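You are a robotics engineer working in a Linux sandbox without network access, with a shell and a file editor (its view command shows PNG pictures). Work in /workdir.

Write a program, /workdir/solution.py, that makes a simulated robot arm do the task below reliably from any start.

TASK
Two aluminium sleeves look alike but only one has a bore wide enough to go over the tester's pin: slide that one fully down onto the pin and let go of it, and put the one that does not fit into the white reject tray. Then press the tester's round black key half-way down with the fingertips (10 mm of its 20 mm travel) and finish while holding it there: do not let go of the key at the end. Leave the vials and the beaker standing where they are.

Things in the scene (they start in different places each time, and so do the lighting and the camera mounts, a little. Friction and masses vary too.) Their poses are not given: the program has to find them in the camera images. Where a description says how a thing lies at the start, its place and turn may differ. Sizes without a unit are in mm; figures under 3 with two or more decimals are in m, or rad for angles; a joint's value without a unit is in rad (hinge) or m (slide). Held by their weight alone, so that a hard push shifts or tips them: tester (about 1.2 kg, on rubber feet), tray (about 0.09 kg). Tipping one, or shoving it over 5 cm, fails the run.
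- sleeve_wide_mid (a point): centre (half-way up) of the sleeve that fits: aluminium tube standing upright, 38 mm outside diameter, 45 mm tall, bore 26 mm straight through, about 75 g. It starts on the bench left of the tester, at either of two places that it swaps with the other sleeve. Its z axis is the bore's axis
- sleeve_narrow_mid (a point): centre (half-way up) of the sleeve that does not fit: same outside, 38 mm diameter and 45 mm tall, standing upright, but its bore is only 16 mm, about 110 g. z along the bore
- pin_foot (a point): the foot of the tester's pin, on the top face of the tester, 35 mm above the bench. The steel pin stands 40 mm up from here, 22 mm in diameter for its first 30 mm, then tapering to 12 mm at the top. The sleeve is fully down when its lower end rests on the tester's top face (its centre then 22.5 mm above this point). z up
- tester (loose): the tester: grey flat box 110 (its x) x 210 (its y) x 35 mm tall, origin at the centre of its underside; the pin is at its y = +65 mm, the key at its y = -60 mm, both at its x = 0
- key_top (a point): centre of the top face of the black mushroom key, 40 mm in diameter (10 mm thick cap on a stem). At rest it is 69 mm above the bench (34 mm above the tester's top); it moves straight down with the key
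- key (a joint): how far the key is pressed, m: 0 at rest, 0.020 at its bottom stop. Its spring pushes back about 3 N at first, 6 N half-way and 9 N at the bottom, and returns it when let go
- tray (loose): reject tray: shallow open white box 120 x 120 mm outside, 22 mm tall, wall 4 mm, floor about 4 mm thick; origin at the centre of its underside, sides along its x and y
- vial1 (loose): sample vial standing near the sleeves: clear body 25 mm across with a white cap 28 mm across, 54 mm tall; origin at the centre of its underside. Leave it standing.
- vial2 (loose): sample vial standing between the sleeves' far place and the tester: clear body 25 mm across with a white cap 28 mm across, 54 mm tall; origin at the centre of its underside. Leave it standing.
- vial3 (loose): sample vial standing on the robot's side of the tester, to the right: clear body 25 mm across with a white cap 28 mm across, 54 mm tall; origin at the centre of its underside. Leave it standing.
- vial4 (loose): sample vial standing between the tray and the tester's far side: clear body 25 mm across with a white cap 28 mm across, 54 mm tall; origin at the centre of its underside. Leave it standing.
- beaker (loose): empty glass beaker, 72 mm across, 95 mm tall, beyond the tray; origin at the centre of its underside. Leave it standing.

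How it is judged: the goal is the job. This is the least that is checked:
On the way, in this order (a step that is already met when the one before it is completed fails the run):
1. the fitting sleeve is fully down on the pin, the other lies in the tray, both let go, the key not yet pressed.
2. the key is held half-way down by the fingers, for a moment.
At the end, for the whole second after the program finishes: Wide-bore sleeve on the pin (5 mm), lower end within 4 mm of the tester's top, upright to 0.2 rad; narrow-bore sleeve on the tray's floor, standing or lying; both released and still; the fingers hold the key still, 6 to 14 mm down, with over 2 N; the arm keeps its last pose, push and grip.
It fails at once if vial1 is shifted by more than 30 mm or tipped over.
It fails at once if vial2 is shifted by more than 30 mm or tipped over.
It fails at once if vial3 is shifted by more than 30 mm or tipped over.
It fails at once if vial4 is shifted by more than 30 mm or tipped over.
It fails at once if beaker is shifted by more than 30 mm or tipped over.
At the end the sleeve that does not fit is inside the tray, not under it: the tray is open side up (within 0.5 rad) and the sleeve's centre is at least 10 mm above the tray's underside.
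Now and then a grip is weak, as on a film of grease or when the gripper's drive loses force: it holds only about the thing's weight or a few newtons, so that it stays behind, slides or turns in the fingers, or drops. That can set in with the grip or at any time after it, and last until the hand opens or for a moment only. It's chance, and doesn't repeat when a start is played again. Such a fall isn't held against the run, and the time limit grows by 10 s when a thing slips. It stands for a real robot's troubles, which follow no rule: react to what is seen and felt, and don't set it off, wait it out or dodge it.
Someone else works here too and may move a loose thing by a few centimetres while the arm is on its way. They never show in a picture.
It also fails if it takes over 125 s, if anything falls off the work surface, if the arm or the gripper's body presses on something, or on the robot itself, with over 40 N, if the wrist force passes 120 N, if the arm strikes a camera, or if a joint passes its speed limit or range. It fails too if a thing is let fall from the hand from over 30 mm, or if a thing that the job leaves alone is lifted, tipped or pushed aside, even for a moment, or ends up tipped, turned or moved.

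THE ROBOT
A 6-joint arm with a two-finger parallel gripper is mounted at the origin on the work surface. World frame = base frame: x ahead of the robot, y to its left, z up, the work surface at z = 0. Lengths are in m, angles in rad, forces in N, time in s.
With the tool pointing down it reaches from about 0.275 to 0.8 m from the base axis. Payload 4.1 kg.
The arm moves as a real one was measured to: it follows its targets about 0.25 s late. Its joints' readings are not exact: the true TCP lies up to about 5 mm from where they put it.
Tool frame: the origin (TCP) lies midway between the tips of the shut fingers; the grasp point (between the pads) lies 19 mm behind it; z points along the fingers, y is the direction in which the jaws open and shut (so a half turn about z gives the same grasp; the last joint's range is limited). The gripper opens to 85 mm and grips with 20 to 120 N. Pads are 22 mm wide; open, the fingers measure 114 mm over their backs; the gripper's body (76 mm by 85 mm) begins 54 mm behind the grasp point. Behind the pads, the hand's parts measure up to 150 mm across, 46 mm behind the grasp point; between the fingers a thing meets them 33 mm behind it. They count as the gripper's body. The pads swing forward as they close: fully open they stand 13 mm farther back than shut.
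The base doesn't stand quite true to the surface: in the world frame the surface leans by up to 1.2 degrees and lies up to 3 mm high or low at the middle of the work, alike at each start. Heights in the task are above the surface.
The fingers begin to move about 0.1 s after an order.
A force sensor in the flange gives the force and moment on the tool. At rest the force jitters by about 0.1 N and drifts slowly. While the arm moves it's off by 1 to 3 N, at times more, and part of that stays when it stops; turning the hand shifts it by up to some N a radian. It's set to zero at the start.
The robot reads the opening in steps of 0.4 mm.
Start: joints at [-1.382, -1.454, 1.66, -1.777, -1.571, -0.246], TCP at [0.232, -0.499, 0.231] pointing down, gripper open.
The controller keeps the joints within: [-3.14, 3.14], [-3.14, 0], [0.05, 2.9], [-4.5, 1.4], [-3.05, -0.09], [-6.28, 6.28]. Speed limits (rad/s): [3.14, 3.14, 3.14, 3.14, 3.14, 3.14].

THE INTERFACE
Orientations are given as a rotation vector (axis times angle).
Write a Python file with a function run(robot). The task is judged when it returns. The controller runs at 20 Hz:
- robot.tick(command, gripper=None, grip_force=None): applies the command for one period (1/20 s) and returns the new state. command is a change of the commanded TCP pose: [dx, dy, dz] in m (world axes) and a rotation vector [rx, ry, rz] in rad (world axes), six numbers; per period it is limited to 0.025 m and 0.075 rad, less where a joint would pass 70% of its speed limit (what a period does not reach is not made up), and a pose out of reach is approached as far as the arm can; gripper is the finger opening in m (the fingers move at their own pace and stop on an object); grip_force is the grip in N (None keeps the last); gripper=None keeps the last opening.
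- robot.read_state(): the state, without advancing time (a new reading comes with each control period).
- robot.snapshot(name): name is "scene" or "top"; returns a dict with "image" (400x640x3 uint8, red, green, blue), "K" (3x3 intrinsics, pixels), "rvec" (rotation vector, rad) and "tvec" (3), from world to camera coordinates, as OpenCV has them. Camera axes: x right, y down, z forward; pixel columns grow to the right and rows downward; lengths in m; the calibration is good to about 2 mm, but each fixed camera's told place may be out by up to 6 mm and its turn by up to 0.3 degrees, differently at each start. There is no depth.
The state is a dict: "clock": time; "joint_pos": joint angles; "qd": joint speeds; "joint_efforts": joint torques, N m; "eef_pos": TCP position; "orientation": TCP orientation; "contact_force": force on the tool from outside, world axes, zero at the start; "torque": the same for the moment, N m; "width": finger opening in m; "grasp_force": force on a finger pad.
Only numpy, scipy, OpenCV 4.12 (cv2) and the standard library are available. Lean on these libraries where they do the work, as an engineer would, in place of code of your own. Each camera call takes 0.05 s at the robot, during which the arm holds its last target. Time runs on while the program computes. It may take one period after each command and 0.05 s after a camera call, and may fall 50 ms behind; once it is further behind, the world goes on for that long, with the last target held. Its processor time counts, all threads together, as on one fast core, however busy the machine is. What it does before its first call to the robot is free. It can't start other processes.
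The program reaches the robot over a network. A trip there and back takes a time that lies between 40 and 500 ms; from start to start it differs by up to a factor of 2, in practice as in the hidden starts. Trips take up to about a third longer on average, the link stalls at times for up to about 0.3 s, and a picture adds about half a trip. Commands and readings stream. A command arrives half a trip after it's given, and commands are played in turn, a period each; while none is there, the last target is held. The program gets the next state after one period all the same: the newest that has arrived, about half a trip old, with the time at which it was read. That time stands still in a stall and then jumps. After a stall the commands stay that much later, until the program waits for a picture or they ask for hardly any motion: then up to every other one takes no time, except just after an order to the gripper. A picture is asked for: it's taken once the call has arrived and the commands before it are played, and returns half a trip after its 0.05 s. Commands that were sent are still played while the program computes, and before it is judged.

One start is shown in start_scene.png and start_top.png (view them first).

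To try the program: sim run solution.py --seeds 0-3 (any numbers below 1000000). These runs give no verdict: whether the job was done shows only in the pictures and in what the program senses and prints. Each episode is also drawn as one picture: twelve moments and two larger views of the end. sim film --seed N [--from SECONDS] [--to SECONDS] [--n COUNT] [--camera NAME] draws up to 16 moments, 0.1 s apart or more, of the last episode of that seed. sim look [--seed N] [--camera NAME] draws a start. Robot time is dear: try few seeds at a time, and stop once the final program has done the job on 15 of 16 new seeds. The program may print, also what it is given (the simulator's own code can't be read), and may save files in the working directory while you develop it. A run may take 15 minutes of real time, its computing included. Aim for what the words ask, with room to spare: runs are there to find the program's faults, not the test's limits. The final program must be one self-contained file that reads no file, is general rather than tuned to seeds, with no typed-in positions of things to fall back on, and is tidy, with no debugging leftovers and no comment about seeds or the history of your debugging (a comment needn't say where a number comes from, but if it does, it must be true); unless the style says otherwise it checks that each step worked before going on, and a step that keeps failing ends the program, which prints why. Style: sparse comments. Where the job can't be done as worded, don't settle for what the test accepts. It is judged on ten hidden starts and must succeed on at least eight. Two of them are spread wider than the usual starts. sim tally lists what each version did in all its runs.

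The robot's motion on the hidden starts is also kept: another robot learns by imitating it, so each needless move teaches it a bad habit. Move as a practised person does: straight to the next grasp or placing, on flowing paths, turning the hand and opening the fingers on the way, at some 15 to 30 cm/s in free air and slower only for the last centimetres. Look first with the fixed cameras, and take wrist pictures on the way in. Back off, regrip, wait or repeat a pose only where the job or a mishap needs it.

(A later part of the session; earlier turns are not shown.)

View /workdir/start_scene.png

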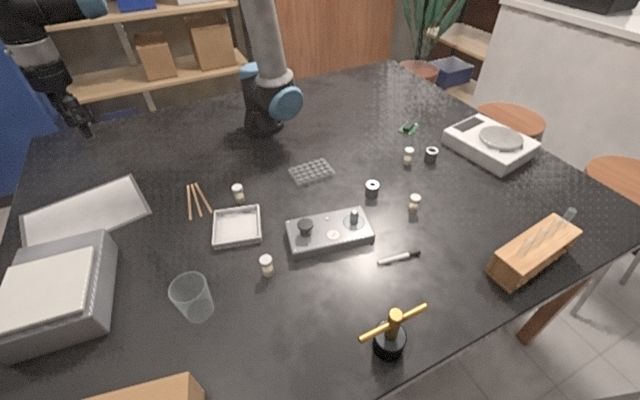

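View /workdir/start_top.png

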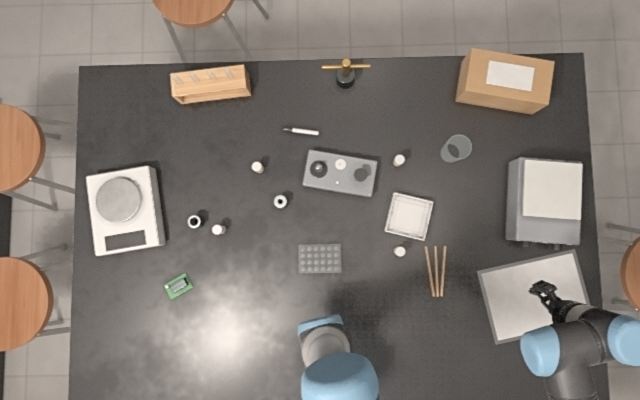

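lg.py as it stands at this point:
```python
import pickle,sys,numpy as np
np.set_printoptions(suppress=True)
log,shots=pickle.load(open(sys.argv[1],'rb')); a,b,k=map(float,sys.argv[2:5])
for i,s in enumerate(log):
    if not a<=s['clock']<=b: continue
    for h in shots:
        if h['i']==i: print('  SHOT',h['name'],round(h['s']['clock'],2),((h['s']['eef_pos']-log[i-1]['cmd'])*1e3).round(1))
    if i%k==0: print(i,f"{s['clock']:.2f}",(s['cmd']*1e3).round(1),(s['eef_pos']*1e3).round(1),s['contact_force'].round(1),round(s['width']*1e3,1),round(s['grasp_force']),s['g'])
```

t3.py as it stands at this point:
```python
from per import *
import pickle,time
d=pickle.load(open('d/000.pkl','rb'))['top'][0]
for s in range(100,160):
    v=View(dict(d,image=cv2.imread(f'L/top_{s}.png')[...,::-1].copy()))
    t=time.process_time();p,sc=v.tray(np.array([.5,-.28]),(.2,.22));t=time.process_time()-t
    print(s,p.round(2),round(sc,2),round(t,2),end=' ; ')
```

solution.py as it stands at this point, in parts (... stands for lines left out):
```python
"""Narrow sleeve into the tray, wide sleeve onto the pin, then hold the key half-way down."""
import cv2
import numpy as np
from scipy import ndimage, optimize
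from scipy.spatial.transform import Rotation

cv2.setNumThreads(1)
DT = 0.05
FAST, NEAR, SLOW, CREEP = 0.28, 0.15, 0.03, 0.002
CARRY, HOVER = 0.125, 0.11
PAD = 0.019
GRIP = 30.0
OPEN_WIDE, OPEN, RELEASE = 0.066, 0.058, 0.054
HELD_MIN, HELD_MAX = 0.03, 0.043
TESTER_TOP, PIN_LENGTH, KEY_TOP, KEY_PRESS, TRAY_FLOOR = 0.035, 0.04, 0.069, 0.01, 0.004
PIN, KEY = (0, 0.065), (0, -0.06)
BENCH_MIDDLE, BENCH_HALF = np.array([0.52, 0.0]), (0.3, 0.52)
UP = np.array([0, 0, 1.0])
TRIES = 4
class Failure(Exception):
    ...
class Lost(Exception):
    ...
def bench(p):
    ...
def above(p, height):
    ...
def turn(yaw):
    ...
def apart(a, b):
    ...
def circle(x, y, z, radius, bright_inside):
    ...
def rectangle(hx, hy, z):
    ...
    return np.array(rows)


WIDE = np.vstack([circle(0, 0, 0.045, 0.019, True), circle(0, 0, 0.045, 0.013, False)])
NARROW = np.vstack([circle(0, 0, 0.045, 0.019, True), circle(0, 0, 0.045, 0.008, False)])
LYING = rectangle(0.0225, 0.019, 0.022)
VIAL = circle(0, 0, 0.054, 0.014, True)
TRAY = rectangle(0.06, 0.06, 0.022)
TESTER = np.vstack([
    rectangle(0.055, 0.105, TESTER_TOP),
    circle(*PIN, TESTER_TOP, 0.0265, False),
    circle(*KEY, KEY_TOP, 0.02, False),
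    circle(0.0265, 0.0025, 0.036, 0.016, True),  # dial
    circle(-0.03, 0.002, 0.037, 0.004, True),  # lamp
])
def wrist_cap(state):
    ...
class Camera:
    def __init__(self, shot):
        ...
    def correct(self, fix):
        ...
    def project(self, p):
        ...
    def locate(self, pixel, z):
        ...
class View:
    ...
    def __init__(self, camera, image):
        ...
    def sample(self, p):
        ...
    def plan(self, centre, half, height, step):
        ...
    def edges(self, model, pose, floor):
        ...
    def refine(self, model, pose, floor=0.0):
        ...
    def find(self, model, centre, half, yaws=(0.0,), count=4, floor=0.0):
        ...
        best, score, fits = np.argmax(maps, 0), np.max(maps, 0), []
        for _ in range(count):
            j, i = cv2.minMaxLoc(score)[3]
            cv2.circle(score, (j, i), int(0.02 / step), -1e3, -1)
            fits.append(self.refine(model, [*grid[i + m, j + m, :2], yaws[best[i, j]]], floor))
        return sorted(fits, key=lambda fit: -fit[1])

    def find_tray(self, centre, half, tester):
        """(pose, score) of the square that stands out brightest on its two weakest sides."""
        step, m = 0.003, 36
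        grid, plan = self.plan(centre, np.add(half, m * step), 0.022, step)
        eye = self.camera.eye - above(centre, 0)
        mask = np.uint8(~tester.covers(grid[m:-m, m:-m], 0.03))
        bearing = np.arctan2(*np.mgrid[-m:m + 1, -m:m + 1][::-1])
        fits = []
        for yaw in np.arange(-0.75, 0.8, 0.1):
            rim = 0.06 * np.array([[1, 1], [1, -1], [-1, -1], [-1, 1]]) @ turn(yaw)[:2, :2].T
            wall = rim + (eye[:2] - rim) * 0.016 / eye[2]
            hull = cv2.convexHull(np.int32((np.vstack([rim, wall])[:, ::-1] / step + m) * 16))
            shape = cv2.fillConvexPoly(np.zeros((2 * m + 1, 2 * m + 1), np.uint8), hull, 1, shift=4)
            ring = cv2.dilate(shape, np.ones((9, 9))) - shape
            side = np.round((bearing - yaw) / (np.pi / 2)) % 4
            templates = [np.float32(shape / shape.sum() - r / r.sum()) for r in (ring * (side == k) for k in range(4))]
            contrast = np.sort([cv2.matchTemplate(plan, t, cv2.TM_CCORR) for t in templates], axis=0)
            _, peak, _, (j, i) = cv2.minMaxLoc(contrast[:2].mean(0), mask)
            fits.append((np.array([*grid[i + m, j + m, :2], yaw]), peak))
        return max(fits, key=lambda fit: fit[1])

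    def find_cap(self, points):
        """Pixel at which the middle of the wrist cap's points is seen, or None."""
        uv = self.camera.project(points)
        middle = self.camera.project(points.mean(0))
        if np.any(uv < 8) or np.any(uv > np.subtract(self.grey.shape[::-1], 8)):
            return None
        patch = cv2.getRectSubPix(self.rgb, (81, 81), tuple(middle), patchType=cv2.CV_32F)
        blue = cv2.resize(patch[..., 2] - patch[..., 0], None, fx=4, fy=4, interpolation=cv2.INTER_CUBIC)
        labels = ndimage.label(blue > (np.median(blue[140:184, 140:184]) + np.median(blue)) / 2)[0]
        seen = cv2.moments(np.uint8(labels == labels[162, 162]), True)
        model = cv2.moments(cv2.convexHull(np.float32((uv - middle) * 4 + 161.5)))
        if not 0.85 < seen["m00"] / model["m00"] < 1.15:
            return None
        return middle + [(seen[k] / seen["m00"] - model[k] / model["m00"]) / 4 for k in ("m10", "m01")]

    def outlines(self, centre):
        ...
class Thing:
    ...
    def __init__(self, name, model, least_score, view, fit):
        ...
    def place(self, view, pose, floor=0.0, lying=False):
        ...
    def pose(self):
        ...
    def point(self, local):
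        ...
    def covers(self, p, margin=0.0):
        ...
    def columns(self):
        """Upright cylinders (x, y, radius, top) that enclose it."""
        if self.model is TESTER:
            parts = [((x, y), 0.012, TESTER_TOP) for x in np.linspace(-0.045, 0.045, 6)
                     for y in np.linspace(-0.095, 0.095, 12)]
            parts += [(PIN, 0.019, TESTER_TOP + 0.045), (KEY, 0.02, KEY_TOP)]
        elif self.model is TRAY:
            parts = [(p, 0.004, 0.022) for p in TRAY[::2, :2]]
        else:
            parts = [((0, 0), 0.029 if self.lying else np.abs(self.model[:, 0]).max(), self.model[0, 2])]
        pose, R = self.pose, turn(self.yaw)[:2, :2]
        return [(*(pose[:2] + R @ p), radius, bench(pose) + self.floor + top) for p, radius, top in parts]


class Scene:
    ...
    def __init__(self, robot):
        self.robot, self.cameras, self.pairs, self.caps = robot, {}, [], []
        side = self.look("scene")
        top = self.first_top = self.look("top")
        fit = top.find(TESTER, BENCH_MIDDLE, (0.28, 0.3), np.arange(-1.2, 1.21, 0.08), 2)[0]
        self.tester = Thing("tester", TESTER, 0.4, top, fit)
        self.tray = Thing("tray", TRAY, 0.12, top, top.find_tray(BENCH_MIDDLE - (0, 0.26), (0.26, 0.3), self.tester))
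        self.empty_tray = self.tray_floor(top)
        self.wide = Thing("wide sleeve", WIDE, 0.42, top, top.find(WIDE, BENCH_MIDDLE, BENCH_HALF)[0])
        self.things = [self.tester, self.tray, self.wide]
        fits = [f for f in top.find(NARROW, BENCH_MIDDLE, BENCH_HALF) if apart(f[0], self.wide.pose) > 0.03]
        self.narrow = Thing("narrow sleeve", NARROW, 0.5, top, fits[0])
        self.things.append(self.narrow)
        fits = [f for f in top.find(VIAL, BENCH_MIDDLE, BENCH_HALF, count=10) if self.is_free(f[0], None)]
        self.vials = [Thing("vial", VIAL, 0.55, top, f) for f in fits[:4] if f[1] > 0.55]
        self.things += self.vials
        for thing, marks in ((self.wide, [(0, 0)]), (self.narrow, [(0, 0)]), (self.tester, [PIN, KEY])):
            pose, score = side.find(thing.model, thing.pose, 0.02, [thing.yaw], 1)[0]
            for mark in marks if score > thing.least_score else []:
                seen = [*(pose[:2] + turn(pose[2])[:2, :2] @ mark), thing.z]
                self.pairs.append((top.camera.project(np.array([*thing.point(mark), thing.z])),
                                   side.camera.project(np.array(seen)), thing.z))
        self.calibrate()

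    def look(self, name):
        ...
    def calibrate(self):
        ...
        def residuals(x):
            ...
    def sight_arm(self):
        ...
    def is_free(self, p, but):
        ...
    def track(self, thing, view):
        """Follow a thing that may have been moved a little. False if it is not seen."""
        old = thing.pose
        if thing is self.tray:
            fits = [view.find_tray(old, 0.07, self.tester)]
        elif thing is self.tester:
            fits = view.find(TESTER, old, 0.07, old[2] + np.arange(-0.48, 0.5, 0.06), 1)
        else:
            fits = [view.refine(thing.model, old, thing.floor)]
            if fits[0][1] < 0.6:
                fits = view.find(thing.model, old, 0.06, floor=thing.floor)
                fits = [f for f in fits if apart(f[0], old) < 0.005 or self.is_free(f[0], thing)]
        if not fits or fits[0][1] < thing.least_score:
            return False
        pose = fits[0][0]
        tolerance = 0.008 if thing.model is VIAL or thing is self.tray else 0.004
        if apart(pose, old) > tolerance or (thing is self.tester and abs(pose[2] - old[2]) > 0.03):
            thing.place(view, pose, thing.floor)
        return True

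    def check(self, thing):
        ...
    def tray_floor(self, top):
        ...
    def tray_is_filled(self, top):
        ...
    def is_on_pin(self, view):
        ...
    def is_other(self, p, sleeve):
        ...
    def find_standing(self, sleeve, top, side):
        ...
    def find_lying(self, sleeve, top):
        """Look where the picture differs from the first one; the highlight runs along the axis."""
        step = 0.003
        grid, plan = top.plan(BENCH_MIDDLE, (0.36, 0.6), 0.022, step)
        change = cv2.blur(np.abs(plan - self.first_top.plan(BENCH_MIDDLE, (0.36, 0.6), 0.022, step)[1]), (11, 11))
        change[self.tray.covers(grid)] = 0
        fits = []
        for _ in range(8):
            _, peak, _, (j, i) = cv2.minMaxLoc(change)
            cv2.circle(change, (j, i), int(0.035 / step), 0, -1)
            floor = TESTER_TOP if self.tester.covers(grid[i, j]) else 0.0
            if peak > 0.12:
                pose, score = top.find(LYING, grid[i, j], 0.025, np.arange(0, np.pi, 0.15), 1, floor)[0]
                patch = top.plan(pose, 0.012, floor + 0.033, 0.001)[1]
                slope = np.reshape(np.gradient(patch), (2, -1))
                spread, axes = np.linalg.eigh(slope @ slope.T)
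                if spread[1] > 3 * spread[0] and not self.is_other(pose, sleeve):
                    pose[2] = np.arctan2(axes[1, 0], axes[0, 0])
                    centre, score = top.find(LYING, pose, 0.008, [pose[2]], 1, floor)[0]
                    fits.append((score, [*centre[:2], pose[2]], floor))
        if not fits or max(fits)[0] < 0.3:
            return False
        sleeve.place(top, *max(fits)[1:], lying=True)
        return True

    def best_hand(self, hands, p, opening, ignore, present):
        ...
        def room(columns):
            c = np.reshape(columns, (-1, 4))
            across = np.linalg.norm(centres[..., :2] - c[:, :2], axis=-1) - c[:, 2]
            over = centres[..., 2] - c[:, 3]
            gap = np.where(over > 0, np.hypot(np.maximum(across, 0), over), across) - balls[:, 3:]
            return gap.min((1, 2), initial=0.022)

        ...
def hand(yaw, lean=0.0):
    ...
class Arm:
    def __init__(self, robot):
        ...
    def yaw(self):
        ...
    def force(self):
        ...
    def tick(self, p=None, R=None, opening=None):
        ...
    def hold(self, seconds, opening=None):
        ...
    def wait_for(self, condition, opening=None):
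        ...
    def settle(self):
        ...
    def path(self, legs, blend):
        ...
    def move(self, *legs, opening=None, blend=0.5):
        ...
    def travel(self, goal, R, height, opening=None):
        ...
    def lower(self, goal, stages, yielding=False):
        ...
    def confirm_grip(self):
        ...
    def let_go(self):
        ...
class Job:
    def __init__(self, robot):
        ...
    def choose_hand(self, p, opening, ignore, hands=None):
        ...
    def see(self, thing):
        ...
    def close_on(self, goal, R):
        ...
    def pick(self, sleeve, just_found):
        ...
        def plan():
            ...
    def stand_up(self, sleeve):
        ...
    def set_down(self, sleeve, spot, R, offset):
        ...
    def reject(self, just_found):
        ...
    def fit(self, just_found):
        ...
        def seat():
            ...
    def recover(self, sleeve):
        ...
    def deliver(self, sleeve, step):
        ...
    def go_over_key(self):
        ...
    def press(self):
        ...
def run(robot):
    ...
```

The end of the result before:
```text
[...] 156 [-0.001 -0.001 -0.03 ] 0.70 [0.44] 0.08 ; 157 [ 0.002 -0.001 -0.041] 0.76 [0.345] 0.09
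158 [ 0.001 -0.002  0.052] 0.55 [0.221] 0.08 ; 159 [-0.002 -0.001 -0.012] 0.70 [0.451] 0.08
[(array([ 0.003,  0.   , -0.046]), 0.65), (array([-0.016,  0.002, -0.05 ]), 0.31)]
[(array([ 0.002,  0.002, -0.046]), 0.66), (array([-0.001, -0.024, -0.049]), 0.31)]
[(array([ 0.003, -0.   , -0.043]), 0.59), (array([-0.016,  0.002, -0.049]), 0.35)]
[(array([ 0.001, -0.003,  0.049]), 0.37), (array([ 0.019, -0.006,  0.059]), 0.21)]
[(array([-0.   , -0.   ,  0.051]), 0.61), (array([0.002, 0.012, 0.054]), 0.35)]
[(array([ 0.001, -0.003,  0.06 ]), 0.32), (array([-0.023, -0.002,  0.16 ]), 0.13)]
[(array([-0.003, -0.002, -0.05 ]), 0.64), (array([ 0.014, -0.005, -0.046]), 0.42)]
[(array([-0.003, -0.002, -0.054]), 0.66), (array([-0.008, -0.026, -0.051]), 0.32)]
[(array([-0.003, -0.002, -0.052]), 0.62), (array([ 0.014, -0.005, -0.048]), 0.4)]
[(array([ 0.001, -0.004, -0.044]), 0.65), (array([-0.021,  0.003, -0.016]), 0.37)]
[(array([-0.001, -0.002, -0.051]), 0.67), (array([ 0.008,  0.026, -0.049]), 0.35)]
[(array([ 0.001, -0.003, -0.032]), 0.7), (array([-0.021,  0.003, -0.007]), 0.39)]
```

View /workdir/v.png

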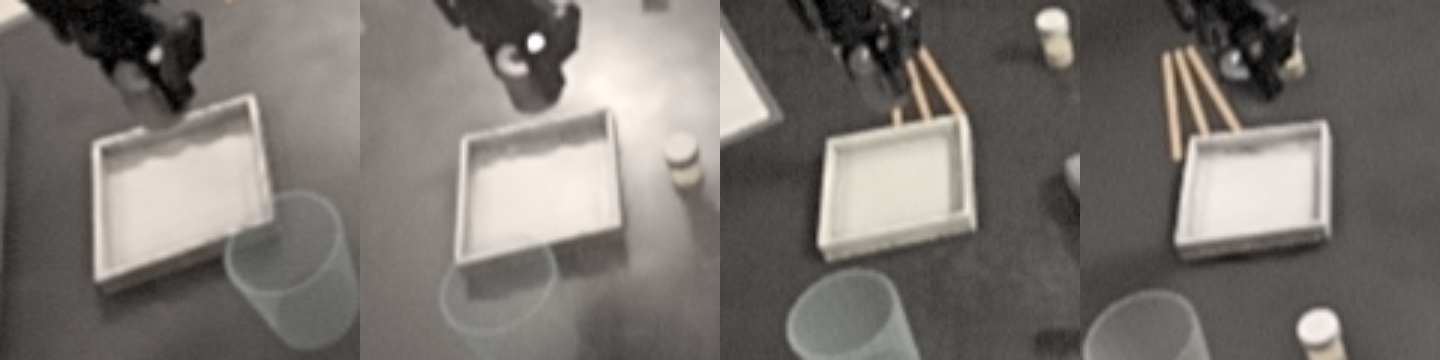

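```bash
cd /workdir; python3 - <<'E'
s=open('solution.py').read()
def rep(a,b):
    global s
    assert s.count(a)==1,a
    s=s.replace(a,b)
a=s.index("    def find_tray");b=s.index("    def find_cap")
s=s[:a]+'''    def find_tray(self, centre, half, tester):
        """(pose, score) of the square that is brighter than its surround on all four sides."""
        step, m = 0.004, 26
        grid, plan = self.plan(centre, np.add(half, m * step), 0.012, step)
        mask = np.uint8(~tester.covers(grid[m:-m, m:-m], 0.03))
        cells = np.mgrid[-m:m + 1, -m:m + 1].transpose(1, 2, 0) * step
        fits = []
        for yaw in np.arange(-0.75, 0.8, 0.1):
            score = 0
            for side in range(4):
                out, along = np.moveaxis(cells @ turn(yaw + side * np.pi / 2)[:2, :2], -1, 0)
                inner, outer = ((abs(along) < 0.05) & (abs(out - r) < w) for r, w in ((0.045, 0.015), (0.069, 0.006)))
                template = np.float32(inner / inner.sum() - outer / outer.sum())
                score += np.tanh(cv2.matchTemplate(plan, template, cv2.TM_CCORR) / 0.2) / 4
            _, peak, _, (j, i) = cv2.minMaxLoc(score, mask)
            fits.append((np.array([*grid[i + m, j + m, :2], yaw]), peak))
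        pose = max(fits, key=lambda fit: fit[1])[0]
        return self.find(TRAY, pose, 0.012, pose[2] + np.arange(-0.3, 0.31, 0.05), 1)[0]

'''+s[b:]
rep("TRAY = rectangle(0.06, 0.06, 0.022)","TRAY = np.vstack([rectangle(0.06, 0.06, 0.022), rectangle(0.06, 0.06, 0.002)])")
rep('Thing("tray", TRAY, 0.12,','Thing("tray", TRAY, 0.22,')
rep('''        if thing is self.tray:
            fits = [view.find_tray(old, 0.07, self.tester)]
        elif thing is self.tester:
            fits = view.find(TESTER, old, 0.07, old[2] + np.arange(-0.48, 0.5, 0.06), 1)''','''        if thing in (self.tester, self.tray):
            fits = view.find(thing.model, old, 0.07, old[2] + np.arange(-0.48, 0.5, 0.06), 2)''')
rep("TRAY[::2, :2]","TRAY[:len(TRAY) // 2:3, :2]")
rep("tolerance = 0.008 if thing.model is VIAL or thing is self.tray else 0.004","tolerance = 0.008 if thing.model is VIAL else 0.004")
s=s.replace("(0.36, 0.6)","(0.34, 0.54)").replace("initial=0.022","initial=0.02")
open('solution.py','w').write(s)
E
cat > t6.py <<'E'
import pickle,cv2,numpy as np,time,glob,solution as S
np.set_printoptions(suppress=True,precision=3,linewidth=200)
class R:
    def __init__(s,d): s.d=d
    def snapshot(s,n): return s.d[n]
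d0=pickle.load(open('d/000.pkl','rb')); ims=[];sco=[]
import sys
for s in range(int(sys.argv[1]),int(sys.argv[2])):
    d={n:dict(d0[n][0],image=cv2.imread(f'L/top_{s}.png')[...,::-1].copy()) for n in ('top','scene')}
    d['scene']['image']*=0
    t=time.process_time();sc=S.Scene(R(d));t=time.process_time()-t
    im=d['top']['image'].copy()
    for th in sc.things:
        col={'tester':(0,255,0),'tray':(255,0,255),'wide sleeve':(255,0,0),'narrow sleeve':(0,100,255),'vial':(255,200,0)}[th.name]
        for u in th.camera.project(th.model[:,:3]@S.turn(th.yaw).T+S.above(th.pose,0)).round().astype(int): im[u[1],u[0]]=col
    ims.append(im[100:290,160:500]); sco.append([sc.first_top.refine(x.model,x.pose)[1] for x in sc.things[:4]]+[len(sc.vials),t])
print(np.min(sco,0),np.max(sco,0),np.argmin(sco,0))
cv2.imwrite('v.png',np.vstack([np.hstack(ims[i:i+6]) for i in range(0,len(ims),6)])[...,::-1])
E
python3 t6.py 100 160
```

View /workdir/v.png

```text
[0.701 0.278 0.951 0.935 4.    0.241] [0.948 0.822 0.999 0.999 4.    0.298] [ 8 41 57 25  0 27]
```

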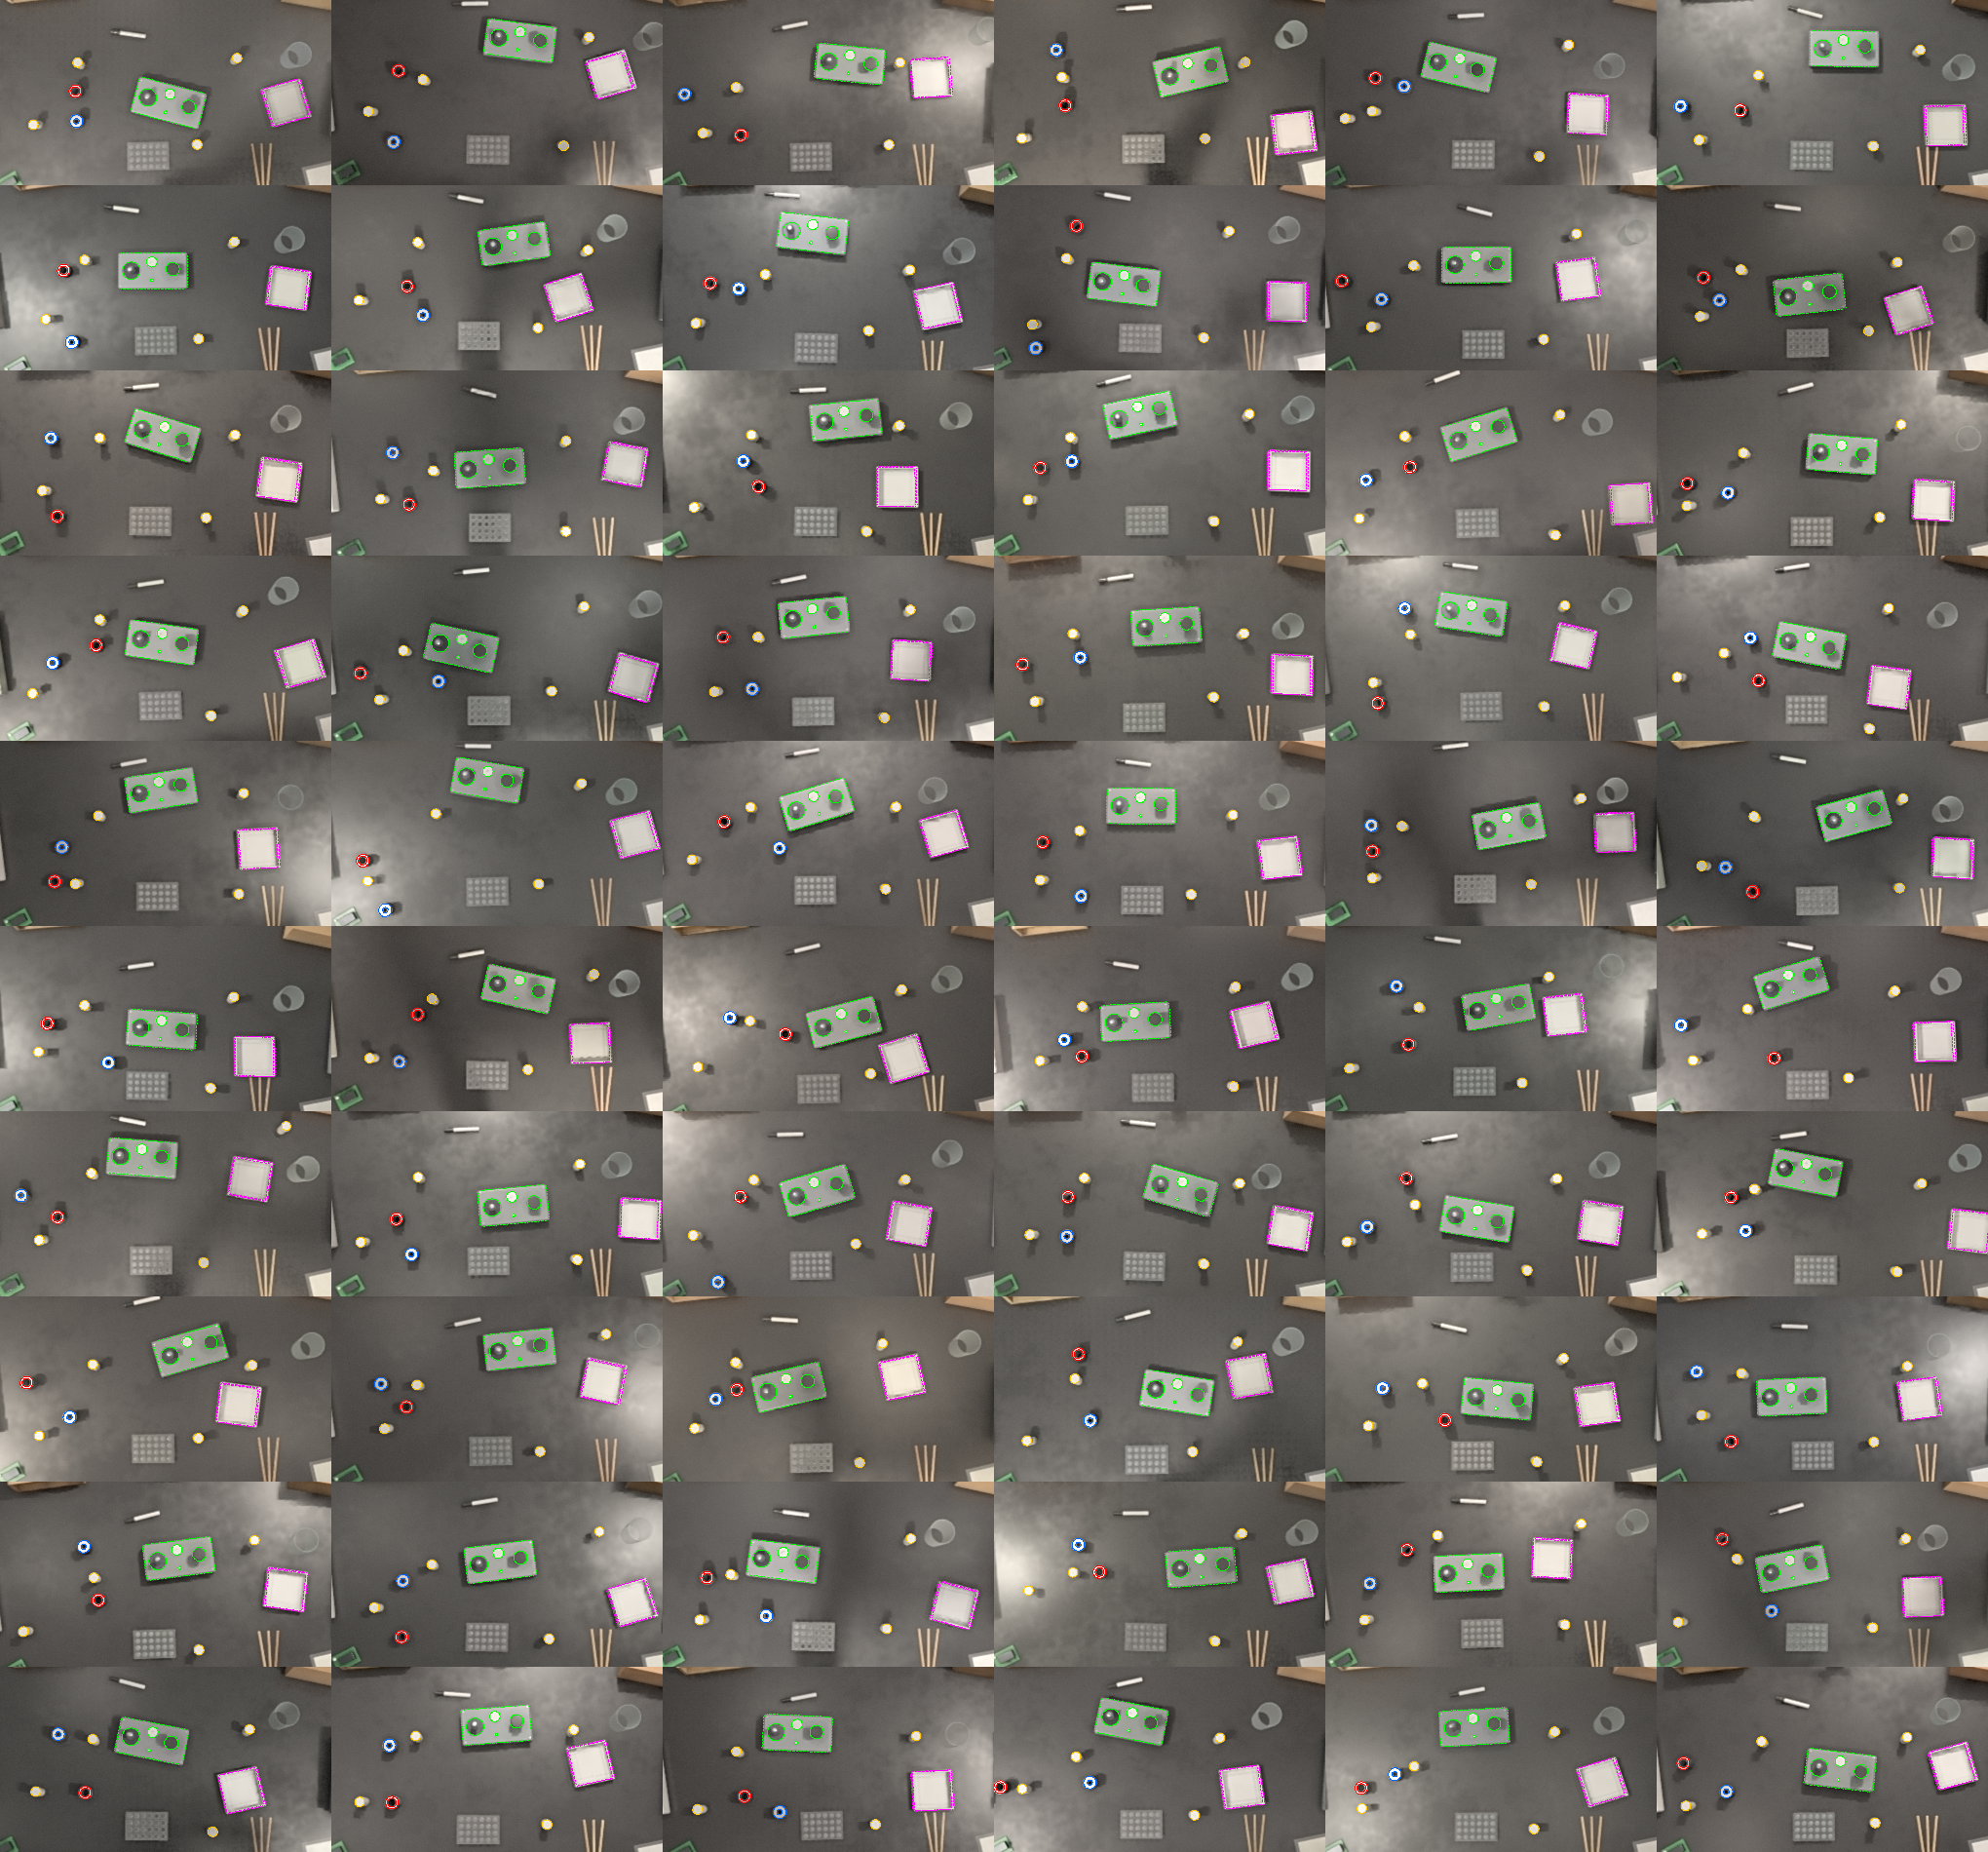

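```bash
cd /workdir; python3 - <<'E'
s=open('solution.py').read()
a='''        pose = max(fits, key=lambda fit: fit[1])[0]
        return self.find(TRAY, pose, 0.012, pose[2] + np.arange(-0.3, 0.31, 0.05), 1)[0]
'''
assert a in s
s=s.replace(a,'''        pose, score = max(fits, key=lambda fit: fit[1])
        return self.find(TRAY, pose, 0.012, pose[2] + np.arange(-0.3, 0.31, 0.05), 1)[0][0], score
''')
open('solution.py','w').write(s)
E
cat > topple.py <<'E'

_pick=Job.pick; done=set()
def pick(self,sl,jf):
    o=_pick(self,sl,jf); a=self.arm
    if sl.name not in done:
        done.add(sl.name)
        R=hand(a.yaw,1.0*np.sign(np.sin(a.yaw)+1e-9) if abs(np.sin(a.yaw))>.5 else -1.0*np.sign(np.cos(a.yaw))*np.sign(np.hypot(*a.p[:2])-.55))
        p=a.p.copy(); a.move((above(p,.13),.2),(above(p,.13),.2,R),(above(p,.065),.1)); a.settle(); a.holding=False; a.hold(.6,.085); a.move((above(p,.14),.2),(above(p,.14),.2,hand(a.yaw))); raise Lost
    return o
Job.pick=pick
_fl=Scene.find_lying
def fl(s,sl,top):
    r=_fl(s,sl,top); print('lying',r,sl.pose.round(3)); return r
Scene.find_lying=fl
E
cat solution.py devtail.py topple.py > t_topple.py; sim run t_topple.py --seeds 14-16
```

```text
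seed 14: ran (87.98 s, 0.72 s of it while the program computed)
  peaks (forces smoothed over 0.04 s; joint_speed as a share of its limit): {'wrist_N': 75.31, 'joint_speed': 0.33}
  printed:
    Lost the narrow sleeve; looking for it.
    lying True [ 0.535  0.282 -1.27 ]
    Weak grip; gripping again.
    Lost the wide sleeve; looking for it.
    lying True [0.338 0.309 2.408]
    Done: holding the key 9.1 mm down with 5.2 N.
    log r/009.pkl
seed 15: ran (82.6 s, 0.68 s of it while the program computed)
  peaks (forces smoothed over 0.04 s; joint_speed as a share of its limit): {'wrist_N': 29.98, 'joint_speed': 0.42}
  printed:
    Lost the narrow sleeve; looking for it.
    lying True [ 0.487  0.346 -1.236]
    Lost the wide sleeve; looking for it.
    lying True [ 0.372  0.191 -0.919]
    Done: holding the key 10.1 mm down with 6.0 N.
    log r/008.pkl
seed 16: ran (84.75 s, 0.74 s of it while the program computed)
  peaks (forces smoothed over 0.04 s; joint_speed as a share of its limit): {'wrist_N': 29.66, 'joint_speed': 0.37}; upsets: ['sleeve_wide was moved 20 mm at 4.4 s']
  printed:
    Lost the narrow sleeve; looking for it.
    lying True [ 0.492  0.424 -1.189]
    Lost the wide sleeve; looking for it.
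    lying True [0.457 0.279 2.533]
    Done: holding the key 8.2 mm down with 6.1 N.
    log r/010.pkl
seed 14 drawn, picture: /workdir/pics/film_15_14.png
seed 15 drawn, picture: /workdir/pics/film_15_15.png
seed 16 drawn, picture: /workdir/pics/film_15_16.png
3 run
```

```bash
cd /workdir; sim film --seed 14 --from 50 --to 80 --n 16; python3 lg.py r/009.pkl 0 100 1 | awk '{f=$0; n=split(f,a,/[][]/); split(a[6],b," "); if (b[3]>15) print}' | head -30; python3 lg.py r/010.pkl 80.5 90 2
```

```text
picture: /workdir/pics/part_0_14.png
531 35.30 [ 452.9 -297.7   13.6] [ 452.9 -297.6   19.1] [-2.5  4.  15.7] 35.6 40 None
532 35.36 [ 452.9 -297.7   19.1] [ 453.3 -298.1   18.9] [-5.   4.9 27.1] 35.6 41 None
533 35.41 [ 452.9 -297.7   19.1] [ 453.7 -298.4   18.8] [-6.5  7.  37.3] 35.6 43 0.054
534 35.46 [ 452.9 -297.7   19.1] [ 453.9 -298.7   18.7] [-8.3  8.2 45.6] 35.6 44 0.054
535 35.50 [ 452.9 -297.7   19.1] [ 454.1 -298.9   18.6] [-9.3  9.5 51.1] 35.6 44 0.054
536 35.56 [ 452.9 -297.7   19.1] [ 454.3 -299.1   18.6] [-10.8  10.8  57.2] 35.6 45 0.054
1110 70.36 [342.7 303.8  15.6] [343.2 304.   14.6] [-2.8 -1.3 16.2] 35.6 35 None
1111 70.41 [342.7 303.8  17.3] [343.3 304.   14.5] [-3.3 -1.1 16.9] 35.6 35 None
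1112 70.45 [342.7 303.8  20.6] [343.3 304.   14.5] [-2.8 -1.4 16.4] 35.6 35 None
1177 75.40 [338.5 309.5  16. ] [338.9 309.7  16.5] [-3.8 -2.1 15.2] 36.0 32 None
1180 75.56 [338.5 309.5  21.6] [338.9 309.7  16.5] [-4.  -2.  15.2] 36.0 32 None
1181 75.62 [338.5 309.5  26.6] [338.9 309.7  16.5] [-3.7 -1.9 15.2] 36.0 32 None
1184 75.76 [338.5 309.5  51. ] [338.9 309.7  16.5] [-3.7 -2.  15.1] 36.0 32 None
1185 75.78 [338.5 309.5  60.8] [338.9 309.7  16.5] [-3.8 -2.2 15.2] 36.0 32 None
1279 81.40 [523.1 126.1  53.2] [523.5 126.1  53.1] [-4.9  0.4 18. ] 36.0 32 None
1280 81.42 [523.1 126.1  53.2] [523.5 126.1  53.1] [-5.6  0.6 20. ] 36.0 32 0.054
1281 81.47 [523.1 126.1  53.2] [523.6 126.1  53. ] [-7.7  0.6 23.8] 36.0 33 0.054
1282 81.51 [523.1 126.1  53.2] [523.7 126.1  53. ] [-8.3  0.8 26.4] 36.0 33 0.054
1283 81.61 [523.1 126.1  53.2] [523.8 126.2  52.9] [-10.3   0.9  31.4] 36.0 34 0.054
1284 81.66 [523.1 126.1  53.2] [523.8 126.2  52.9] [-11.1   1.4  32.5] 36.0 34 None
1285 81.70 [523.1 126.1  53.2] [523.9 126.2  52.8] [-11.9   1.3  33.9] 36.0 34 None
1286 81.72 [523.1 126.1  53.2] [523.9 126.2  52.8] [-12.    1.1  34.9] 36.0 34 None
1287 81.77 [523.1 126.1  53.2] [523.9 126.2  52.8] [-13.1   1.   36.8] 36.0 35 None
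1288 81.85 [523.1 126.1  53.3] [524.  126.2  52.8] [-13.9   1.5  39.1] 36.0 35 None
1289 81.89 [523.1 126.1  54. ] [524.  126.3  52.8] [-14.3   1.4  40.8] 36.0 35 None
1290 81.94 [523.1 126.1  55.7] [524.  126.2  52.7] [-15.8   1.3  42.7] 36.0 35 None
1291 81.96 [523.1 126.1  58.9] [524.  126.2  52.7] [-15.6   1.4  42.8] 36.0 35 None
1292 82.01 [523.1 126.1  63.9] [524.  126.3  52.8] [-12.1   1.3  34.3] 36.0 34 None
  SHOT scene 80.74 [ 0.5  3.2 -0.1]
1326 80.78 [ 513.6 -133.4  113.5] [ 513.9 -131.1  113.9] [ 0.1 -0.3  0.4] 0.0 0 None
1328 80.89 [ 513.6 -133.4  108.2] [ 513.7 -132.4  113.9] [-0.9 -0.   0.4] 0.0 0 None
1330 80.97 [ 513.6 -133.4   97.7] [ 513.6 -132.9  113.9] [-1.  -0.4  0.3] 0.0 0 None
1332 81.08 [ 513.6 -133.4   88.6] [ 513.6 -133.1  113.9] [-0.6  0.1  0.3] 0.0 0 None
1334 81.19 [ 513.6 -133.4   81.9] [ 513.6 -133.3  113.9] [-0.8 -0.1  0.6] 0.0 0 None
1336 81.25 [ 513.6 -133.4   77.8] [ 513.6 -133.3  113.9] [-0.6  0.3  0.5] 0.0 0 None
1338 81.33 [ 513.6 -133.4   74.7] [ 513.6 -133.4  113.4] [-0.2 -0.   0.5] 0.0 0 None
1340 81.47 [ 513.6 -133.4   71.7] [ 513.6 -133.4  108.6] [-0.4  0.5 -0.2] 0.0 0 None
1342 81.58 [ 513.6 -133.4   68.7] [ 513.7 -133.4  101.4] [ 0.8 -0.  -0.2] 0.0 0 None
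1344 81.66 [ 513.6 -133.4   65.8] [ 513.7 -133.4   95.2] [-0.6 -0.2  0.8] 0.0 0 None
1346 81.76 [ 513.6 -133.4   63.6] [ 513.6 -133.4   88.9] [0.3 0.4 0.3] 0.0 0 None
1348 81.88 [ 513.6 -133.4   63. ] [ 513.7 -133.4   83.1] [-0.8  0.3  0.1] 0.0 0 None
1350 81.98 [ 513.6 -133.4   62.9] [ 513.6 -133.4   79.2] [-0.3 -0.3  0.5] 0.0 0 None
1352 82.09 [ 513.6 -133.4   62.9] [ 513.6 -133.4   75.5] [-0.6 -0.8 -0.3] 0.0 0 None
1354 82.17 [ 513.6 -133.4   62.9] [ 513.6 -133.4   73.1] [-0.3 -0.2 -0.1] 0.0 0 None
1356 82.26 [ 513.6 -133.4   62.9] [ 513.7 -133.4   70.4] [-1.7  1.   3.4] 0.0 2 None
1358 82.39 [ 513.6 -133.4   62.9] [ 513.7 -133.4   66.9] [-2.1  0.8  4.5] 0.0 2 None
1360 82.47 [ 513.6 -133.4   62.9] [ 513.7 -133.5   65.4] [-2.5  0.2  4.9] 0.0 2 None
1362 82.58 [ 513.6 -133.4   62.9] [ 513.7 -133.5   64.2] [-2.3  0.3  5.3] 0.0 3 None
1364 82.68 [ 513.6 -133.4   62.9] [ 513.7 -133.5   63.7] [-2.8 -0.2  5.4] 0.0 3 None
1366 82.79 [ 513.6 -133.4   62.9] [ 513.7 -133.5   63.4] [-2.6  0.1  5.5] 0.0 3 None
1368 82.87 [ 513.6 -133.4   62.9] [ 513.7 -133.5   63.3] [-2.3  0.4  6. ] 0.0 3 None
1370 82.97 [ 513.6 -133.4   62.9] [ 513.7 -133.5   63.3] [-2.5  0.4  5.8] 0.0 3 None
```

View /workdir/pics/part_0_14.png

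```bash
cd /workdir; python3 lg.py r/010.pkl 82.9 90 2;  python3 lg.py r/009.pkl 30 35.4 4; python3 lg.py r/009.pkl 68 72 3
```

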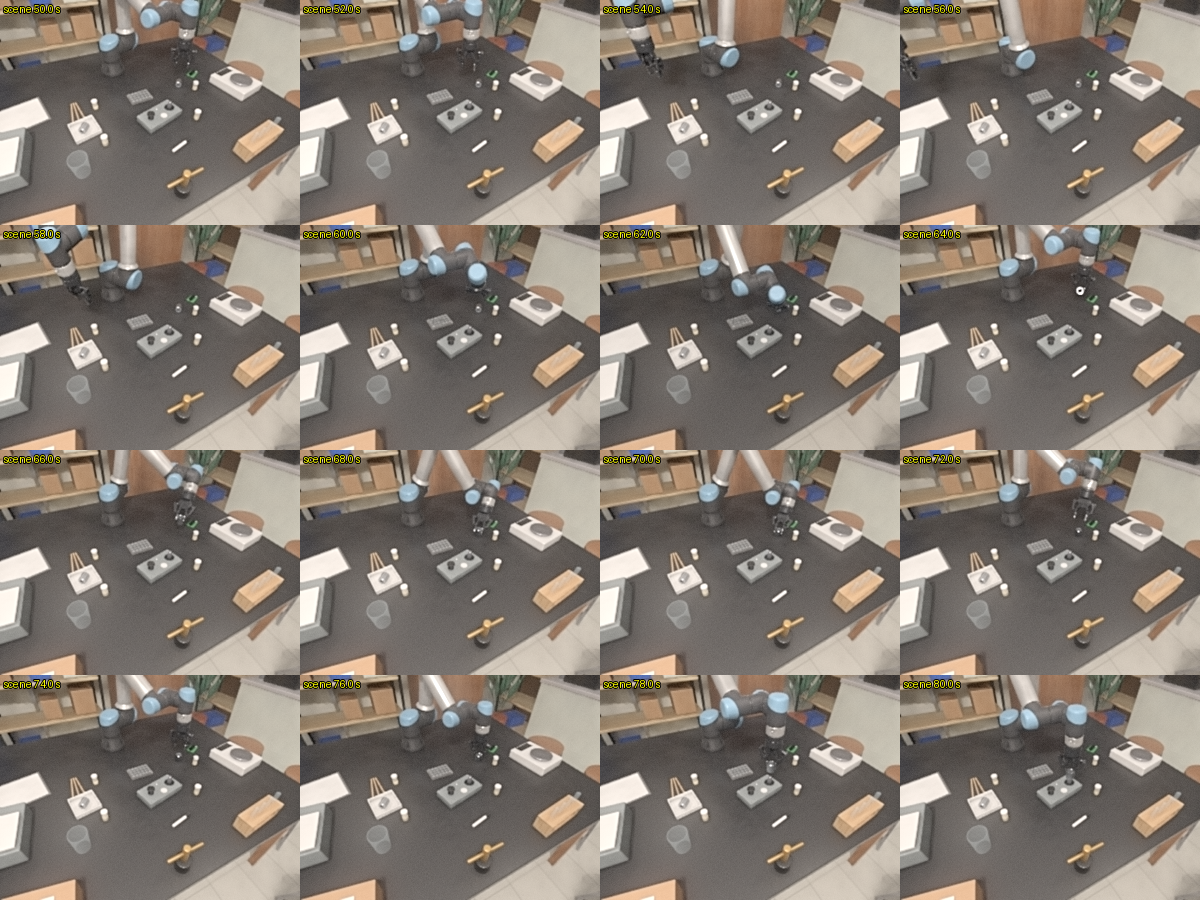

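```text
1370 82.97 [ 513.6 -133.4   62.9] [ 513.7 -133.5   63.3] [-2.5  0.4  5.8] 0.0 3 None
444 30.10 [527.6 232.  126.3] [534.5 282.   20.3] [-1.3  0.7 -2.8] 35.6 38 None
448 30.29 [519.8 176.7 126.8] [534.9 282.2  47.3] [-1.  -0.8 -2.3] 35.6 38 None
452 30.50 [512.  121.3 127.2] [535.1 280.8  85. ] [ 0.1 -0.5 -1.4] 35.6 38 None
456 30.70 [504.2  65.8 127.5] [532.7 263.8 112.7] [0.8 0.7 0.2] 35.6 38 None
460 30.89 [496.4  10.4 127.9] [527.6 224.5 123.4] [ 0.   1.  -1.8] 35.6 38 None
464 31.11 [488.5 -45.1 128.3] [520.1 169.4 126.4] [-1.4  0.2 -0.7] 35.6 38 None
468 31.28 [ 480.7 -100.5  128.7] [513.6 122.1 127.2] [-1.3  2.2 -2. ] 35.6 38 None
472 31.48 [ 472.9 -156.   129.1] [505.9  67.  127.6] [-1.3  0.   0.3] 35.6 38 None
476 31.71 [ 465.1 -211.4  129.5] [497.2   4.9 128. ] [ 2.   2.  -1.1] 35.6 38 None
480 31.91 [ 457.5 -265.1  129.9] [489.4 -50.4 128.3] [-0.2  1.4 -2.6] 35.6 38 None
484 32.11 [ 453.3 -294.8  130.1] [ 481.6 -105.6  128.7] [ 0.5 -0.1 -1. ] 35.6 38 None
  SHOT scene 33.06 [ 0.5  2.8 -0.2]
488 33.11 [ 452.9 -297.7  129.5] [ 453.2 -295.8  129.9] [ 0.4 -0.2 -1.7] 35.6 38 None
492 33.36 [ 452.9 -297.7  107.6] [ 452.9 -297.4  130. ] [-0.1  0.2 -2.3] 35.6 38 None
496 33.56 [ 452.9 -297.7   77.6] [ 452.9 -297.6  130. ] [ 0.2  0.6 -2.1] 35.6 38 None
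500 33.74 [ 452.9 -297.7   53.5] [ 452.9 -297.6  129.9] [ 0.1  0.4 -1.8] 35.6 38 None
504 33.96 [ 452.9 -297.7   37.6] [ 453.  -297.7  124.2] [ 0.1 -0.2 -0.7] 35.6 38 None
508 34.15 [ 452.9 -297.7   28.7] [ 453.1 -297.9  104.4] [ 1.   1.3 -1. ] 35.6 38 None
512 34.34 [ 452.9 -297.7   22.7] [ 453.2 -297.9   78.5] [-0.4 -0.2 -1.7] 35.6 38 None
516 34.56 [ 452.9 -297.7   17.6] [ 453.  -297.8   54.4] [ 0.2 -0.5 -1.2] 35.6 38 None
520 34.75 [ 452.9 -297.7   15.2] [ 452.9 -297.7   39.1] [ 1.  -0.8 -0.9] 35.6 38 None
524 34.92 [ 452.9 -297.7   14.3] [ 452.9 -297.6   30.5] [ 0.6  0.6 -0.7] 35.6 38 None
528 35.16 [ 452.9 -297.7   13.9] [ 452.9 -297.6   22.6] [-0.7 -0.3 -0.9] 35.6 38 None
532 35.36 [ 452.9 -297.7   19.1] [ 453.3 -298.1   18.9] [-5.   4.9 27.1] 35.6 41 None
1065 68.08 [342.7 303.8  16.6] [342.6 303.8  18.2] [-0.1 -0.7  0. ] 35.6 33 None
1068 68.26 [342.7 303.8  16.3] [342.6 303.8  17.8] [ 0.1 -0.6  0.1] 35.6 33 None
1071 68.38 [342.7 303.8  16. ] [342.6 303.8  17.5] [ 0.  -0.6 -0.1] 35.6 33 None
1074 68.54 [342.7 303.8  15.7] [342.6 303.8  17.2] [ 0.3 -0.8 -0.2] 35.6 33 None
1077 68.71 [342.7 303.8  15.4] [342.6 303.8  16.9] [ 0.7 -0.9 -0.1] 35.6 33 None
1080 68.83 [342.7 303.8  15.1] [342.6 303.8  16.7] [ 0.6 -1.1 -0.2] 35.6 33 None
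1083 68.99 [342.7 303.8  14.8] [342.6 303.8  16.3] [ 0.6 -0.9 -0.5] 35.6 33 None
1086 69.11 [342.7 303.8  14.5] [342.6 303.8  16.1] [ 0.3 -1.   0.3] 35.6 33 None
1089 69.29 [342.7 303.8  14.2] [342.6 303.8  15.7] [ 0.6 -0.5  0.1] 35.6 33 None
1092 69.45 [342.7 303.8  13.9] [342.6 303.8  15.4] [ 1.2 -0.8  0.2] 35.6 33 None
1095 69.59 [342.7 303.8  13.6] [342.6 303.8  15.1] [ 0.5 -0.7  0.6] 35.6 33 None
1098 69.75 [342.7 303.8  13.3] [342.7 303.8  14.8] [ 0.2 -0.7  1.7] 35.6 33 None
1101 69.88 [342.7 303.8  14.8] [342.8 303.8  14.8] [-0.7 -1.   4.2] 35.6 34 0.054
1104 70.03 [342.7 303.8  14.8] [342.9 303.9  14.7] [-1.4 -1.1  8.1] 35.6 34 0.054
1107 70.21 [342.7 303.8  14.8] [343.1 303.9  14.6] [-2.1 -1.  12.2] 35.6 34 None
1110 70.36 [342.7 303.8  15.6] [343.2 304.   14.6] [-2.8 -1.3 16.2] 35.6 35 None
1113 70.49 [342.7 303.8  25.6] [343.3 304.   14.6] [ 0.3 -1.1 11.4] 35.6 34 None
1116 70.62 [342.7 303.8  49.9] [342.7 303.8  14.3] [ 0.5 -0.5  0.5] 51.5 0 None
1119 70.79 [342.7 303.8  79.4] [342.7 303.8  14.6] [ 0.5 -0.2 -0.1] 53.8 0 None
1122 70.96 [342.5 304.1 102.1] [342.7 303.8  14.8] [ 0.8 -0.7 -0. ] 53.8 0 None
1125 71.09 [341.9 304.9 110.3] [342.6 303.8  16.3] [ 0.1 -0.1 -0.3] 53.8 0 0.058
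1128 71.26 [341.1 305.9 110.9] [342.6 303.8  26.4] [-0.3 -0.3 -0.6] 53.8 0 0.058
1131 71.39 [340.3 307.  110.9] [342.9 304.   43.9] [ 0.2  1.1 -0. ] 53.8 0 0.058
1134 71.55 [339.5 308.1 110.8] [343.1 304.4  70.4] [-1.  -0.7 -0.7] 53.8 0 0.058
1137 71.69 [338.8 309.  110.8] [342.9 304.6  91. ] [0.6 0.6 1. ] 57.2 0 0.058
1140 71.86 [338.5 309.4 110.8] [342.  304.4 103.8] [-0.   1.3  0.2] 58.0 0 0.058
1143 71.98 [338.5 309.5 110.8] [341.1 304.3 107.1] [ 0.6 -0.9  0.2] 58.0 0 0.058
```

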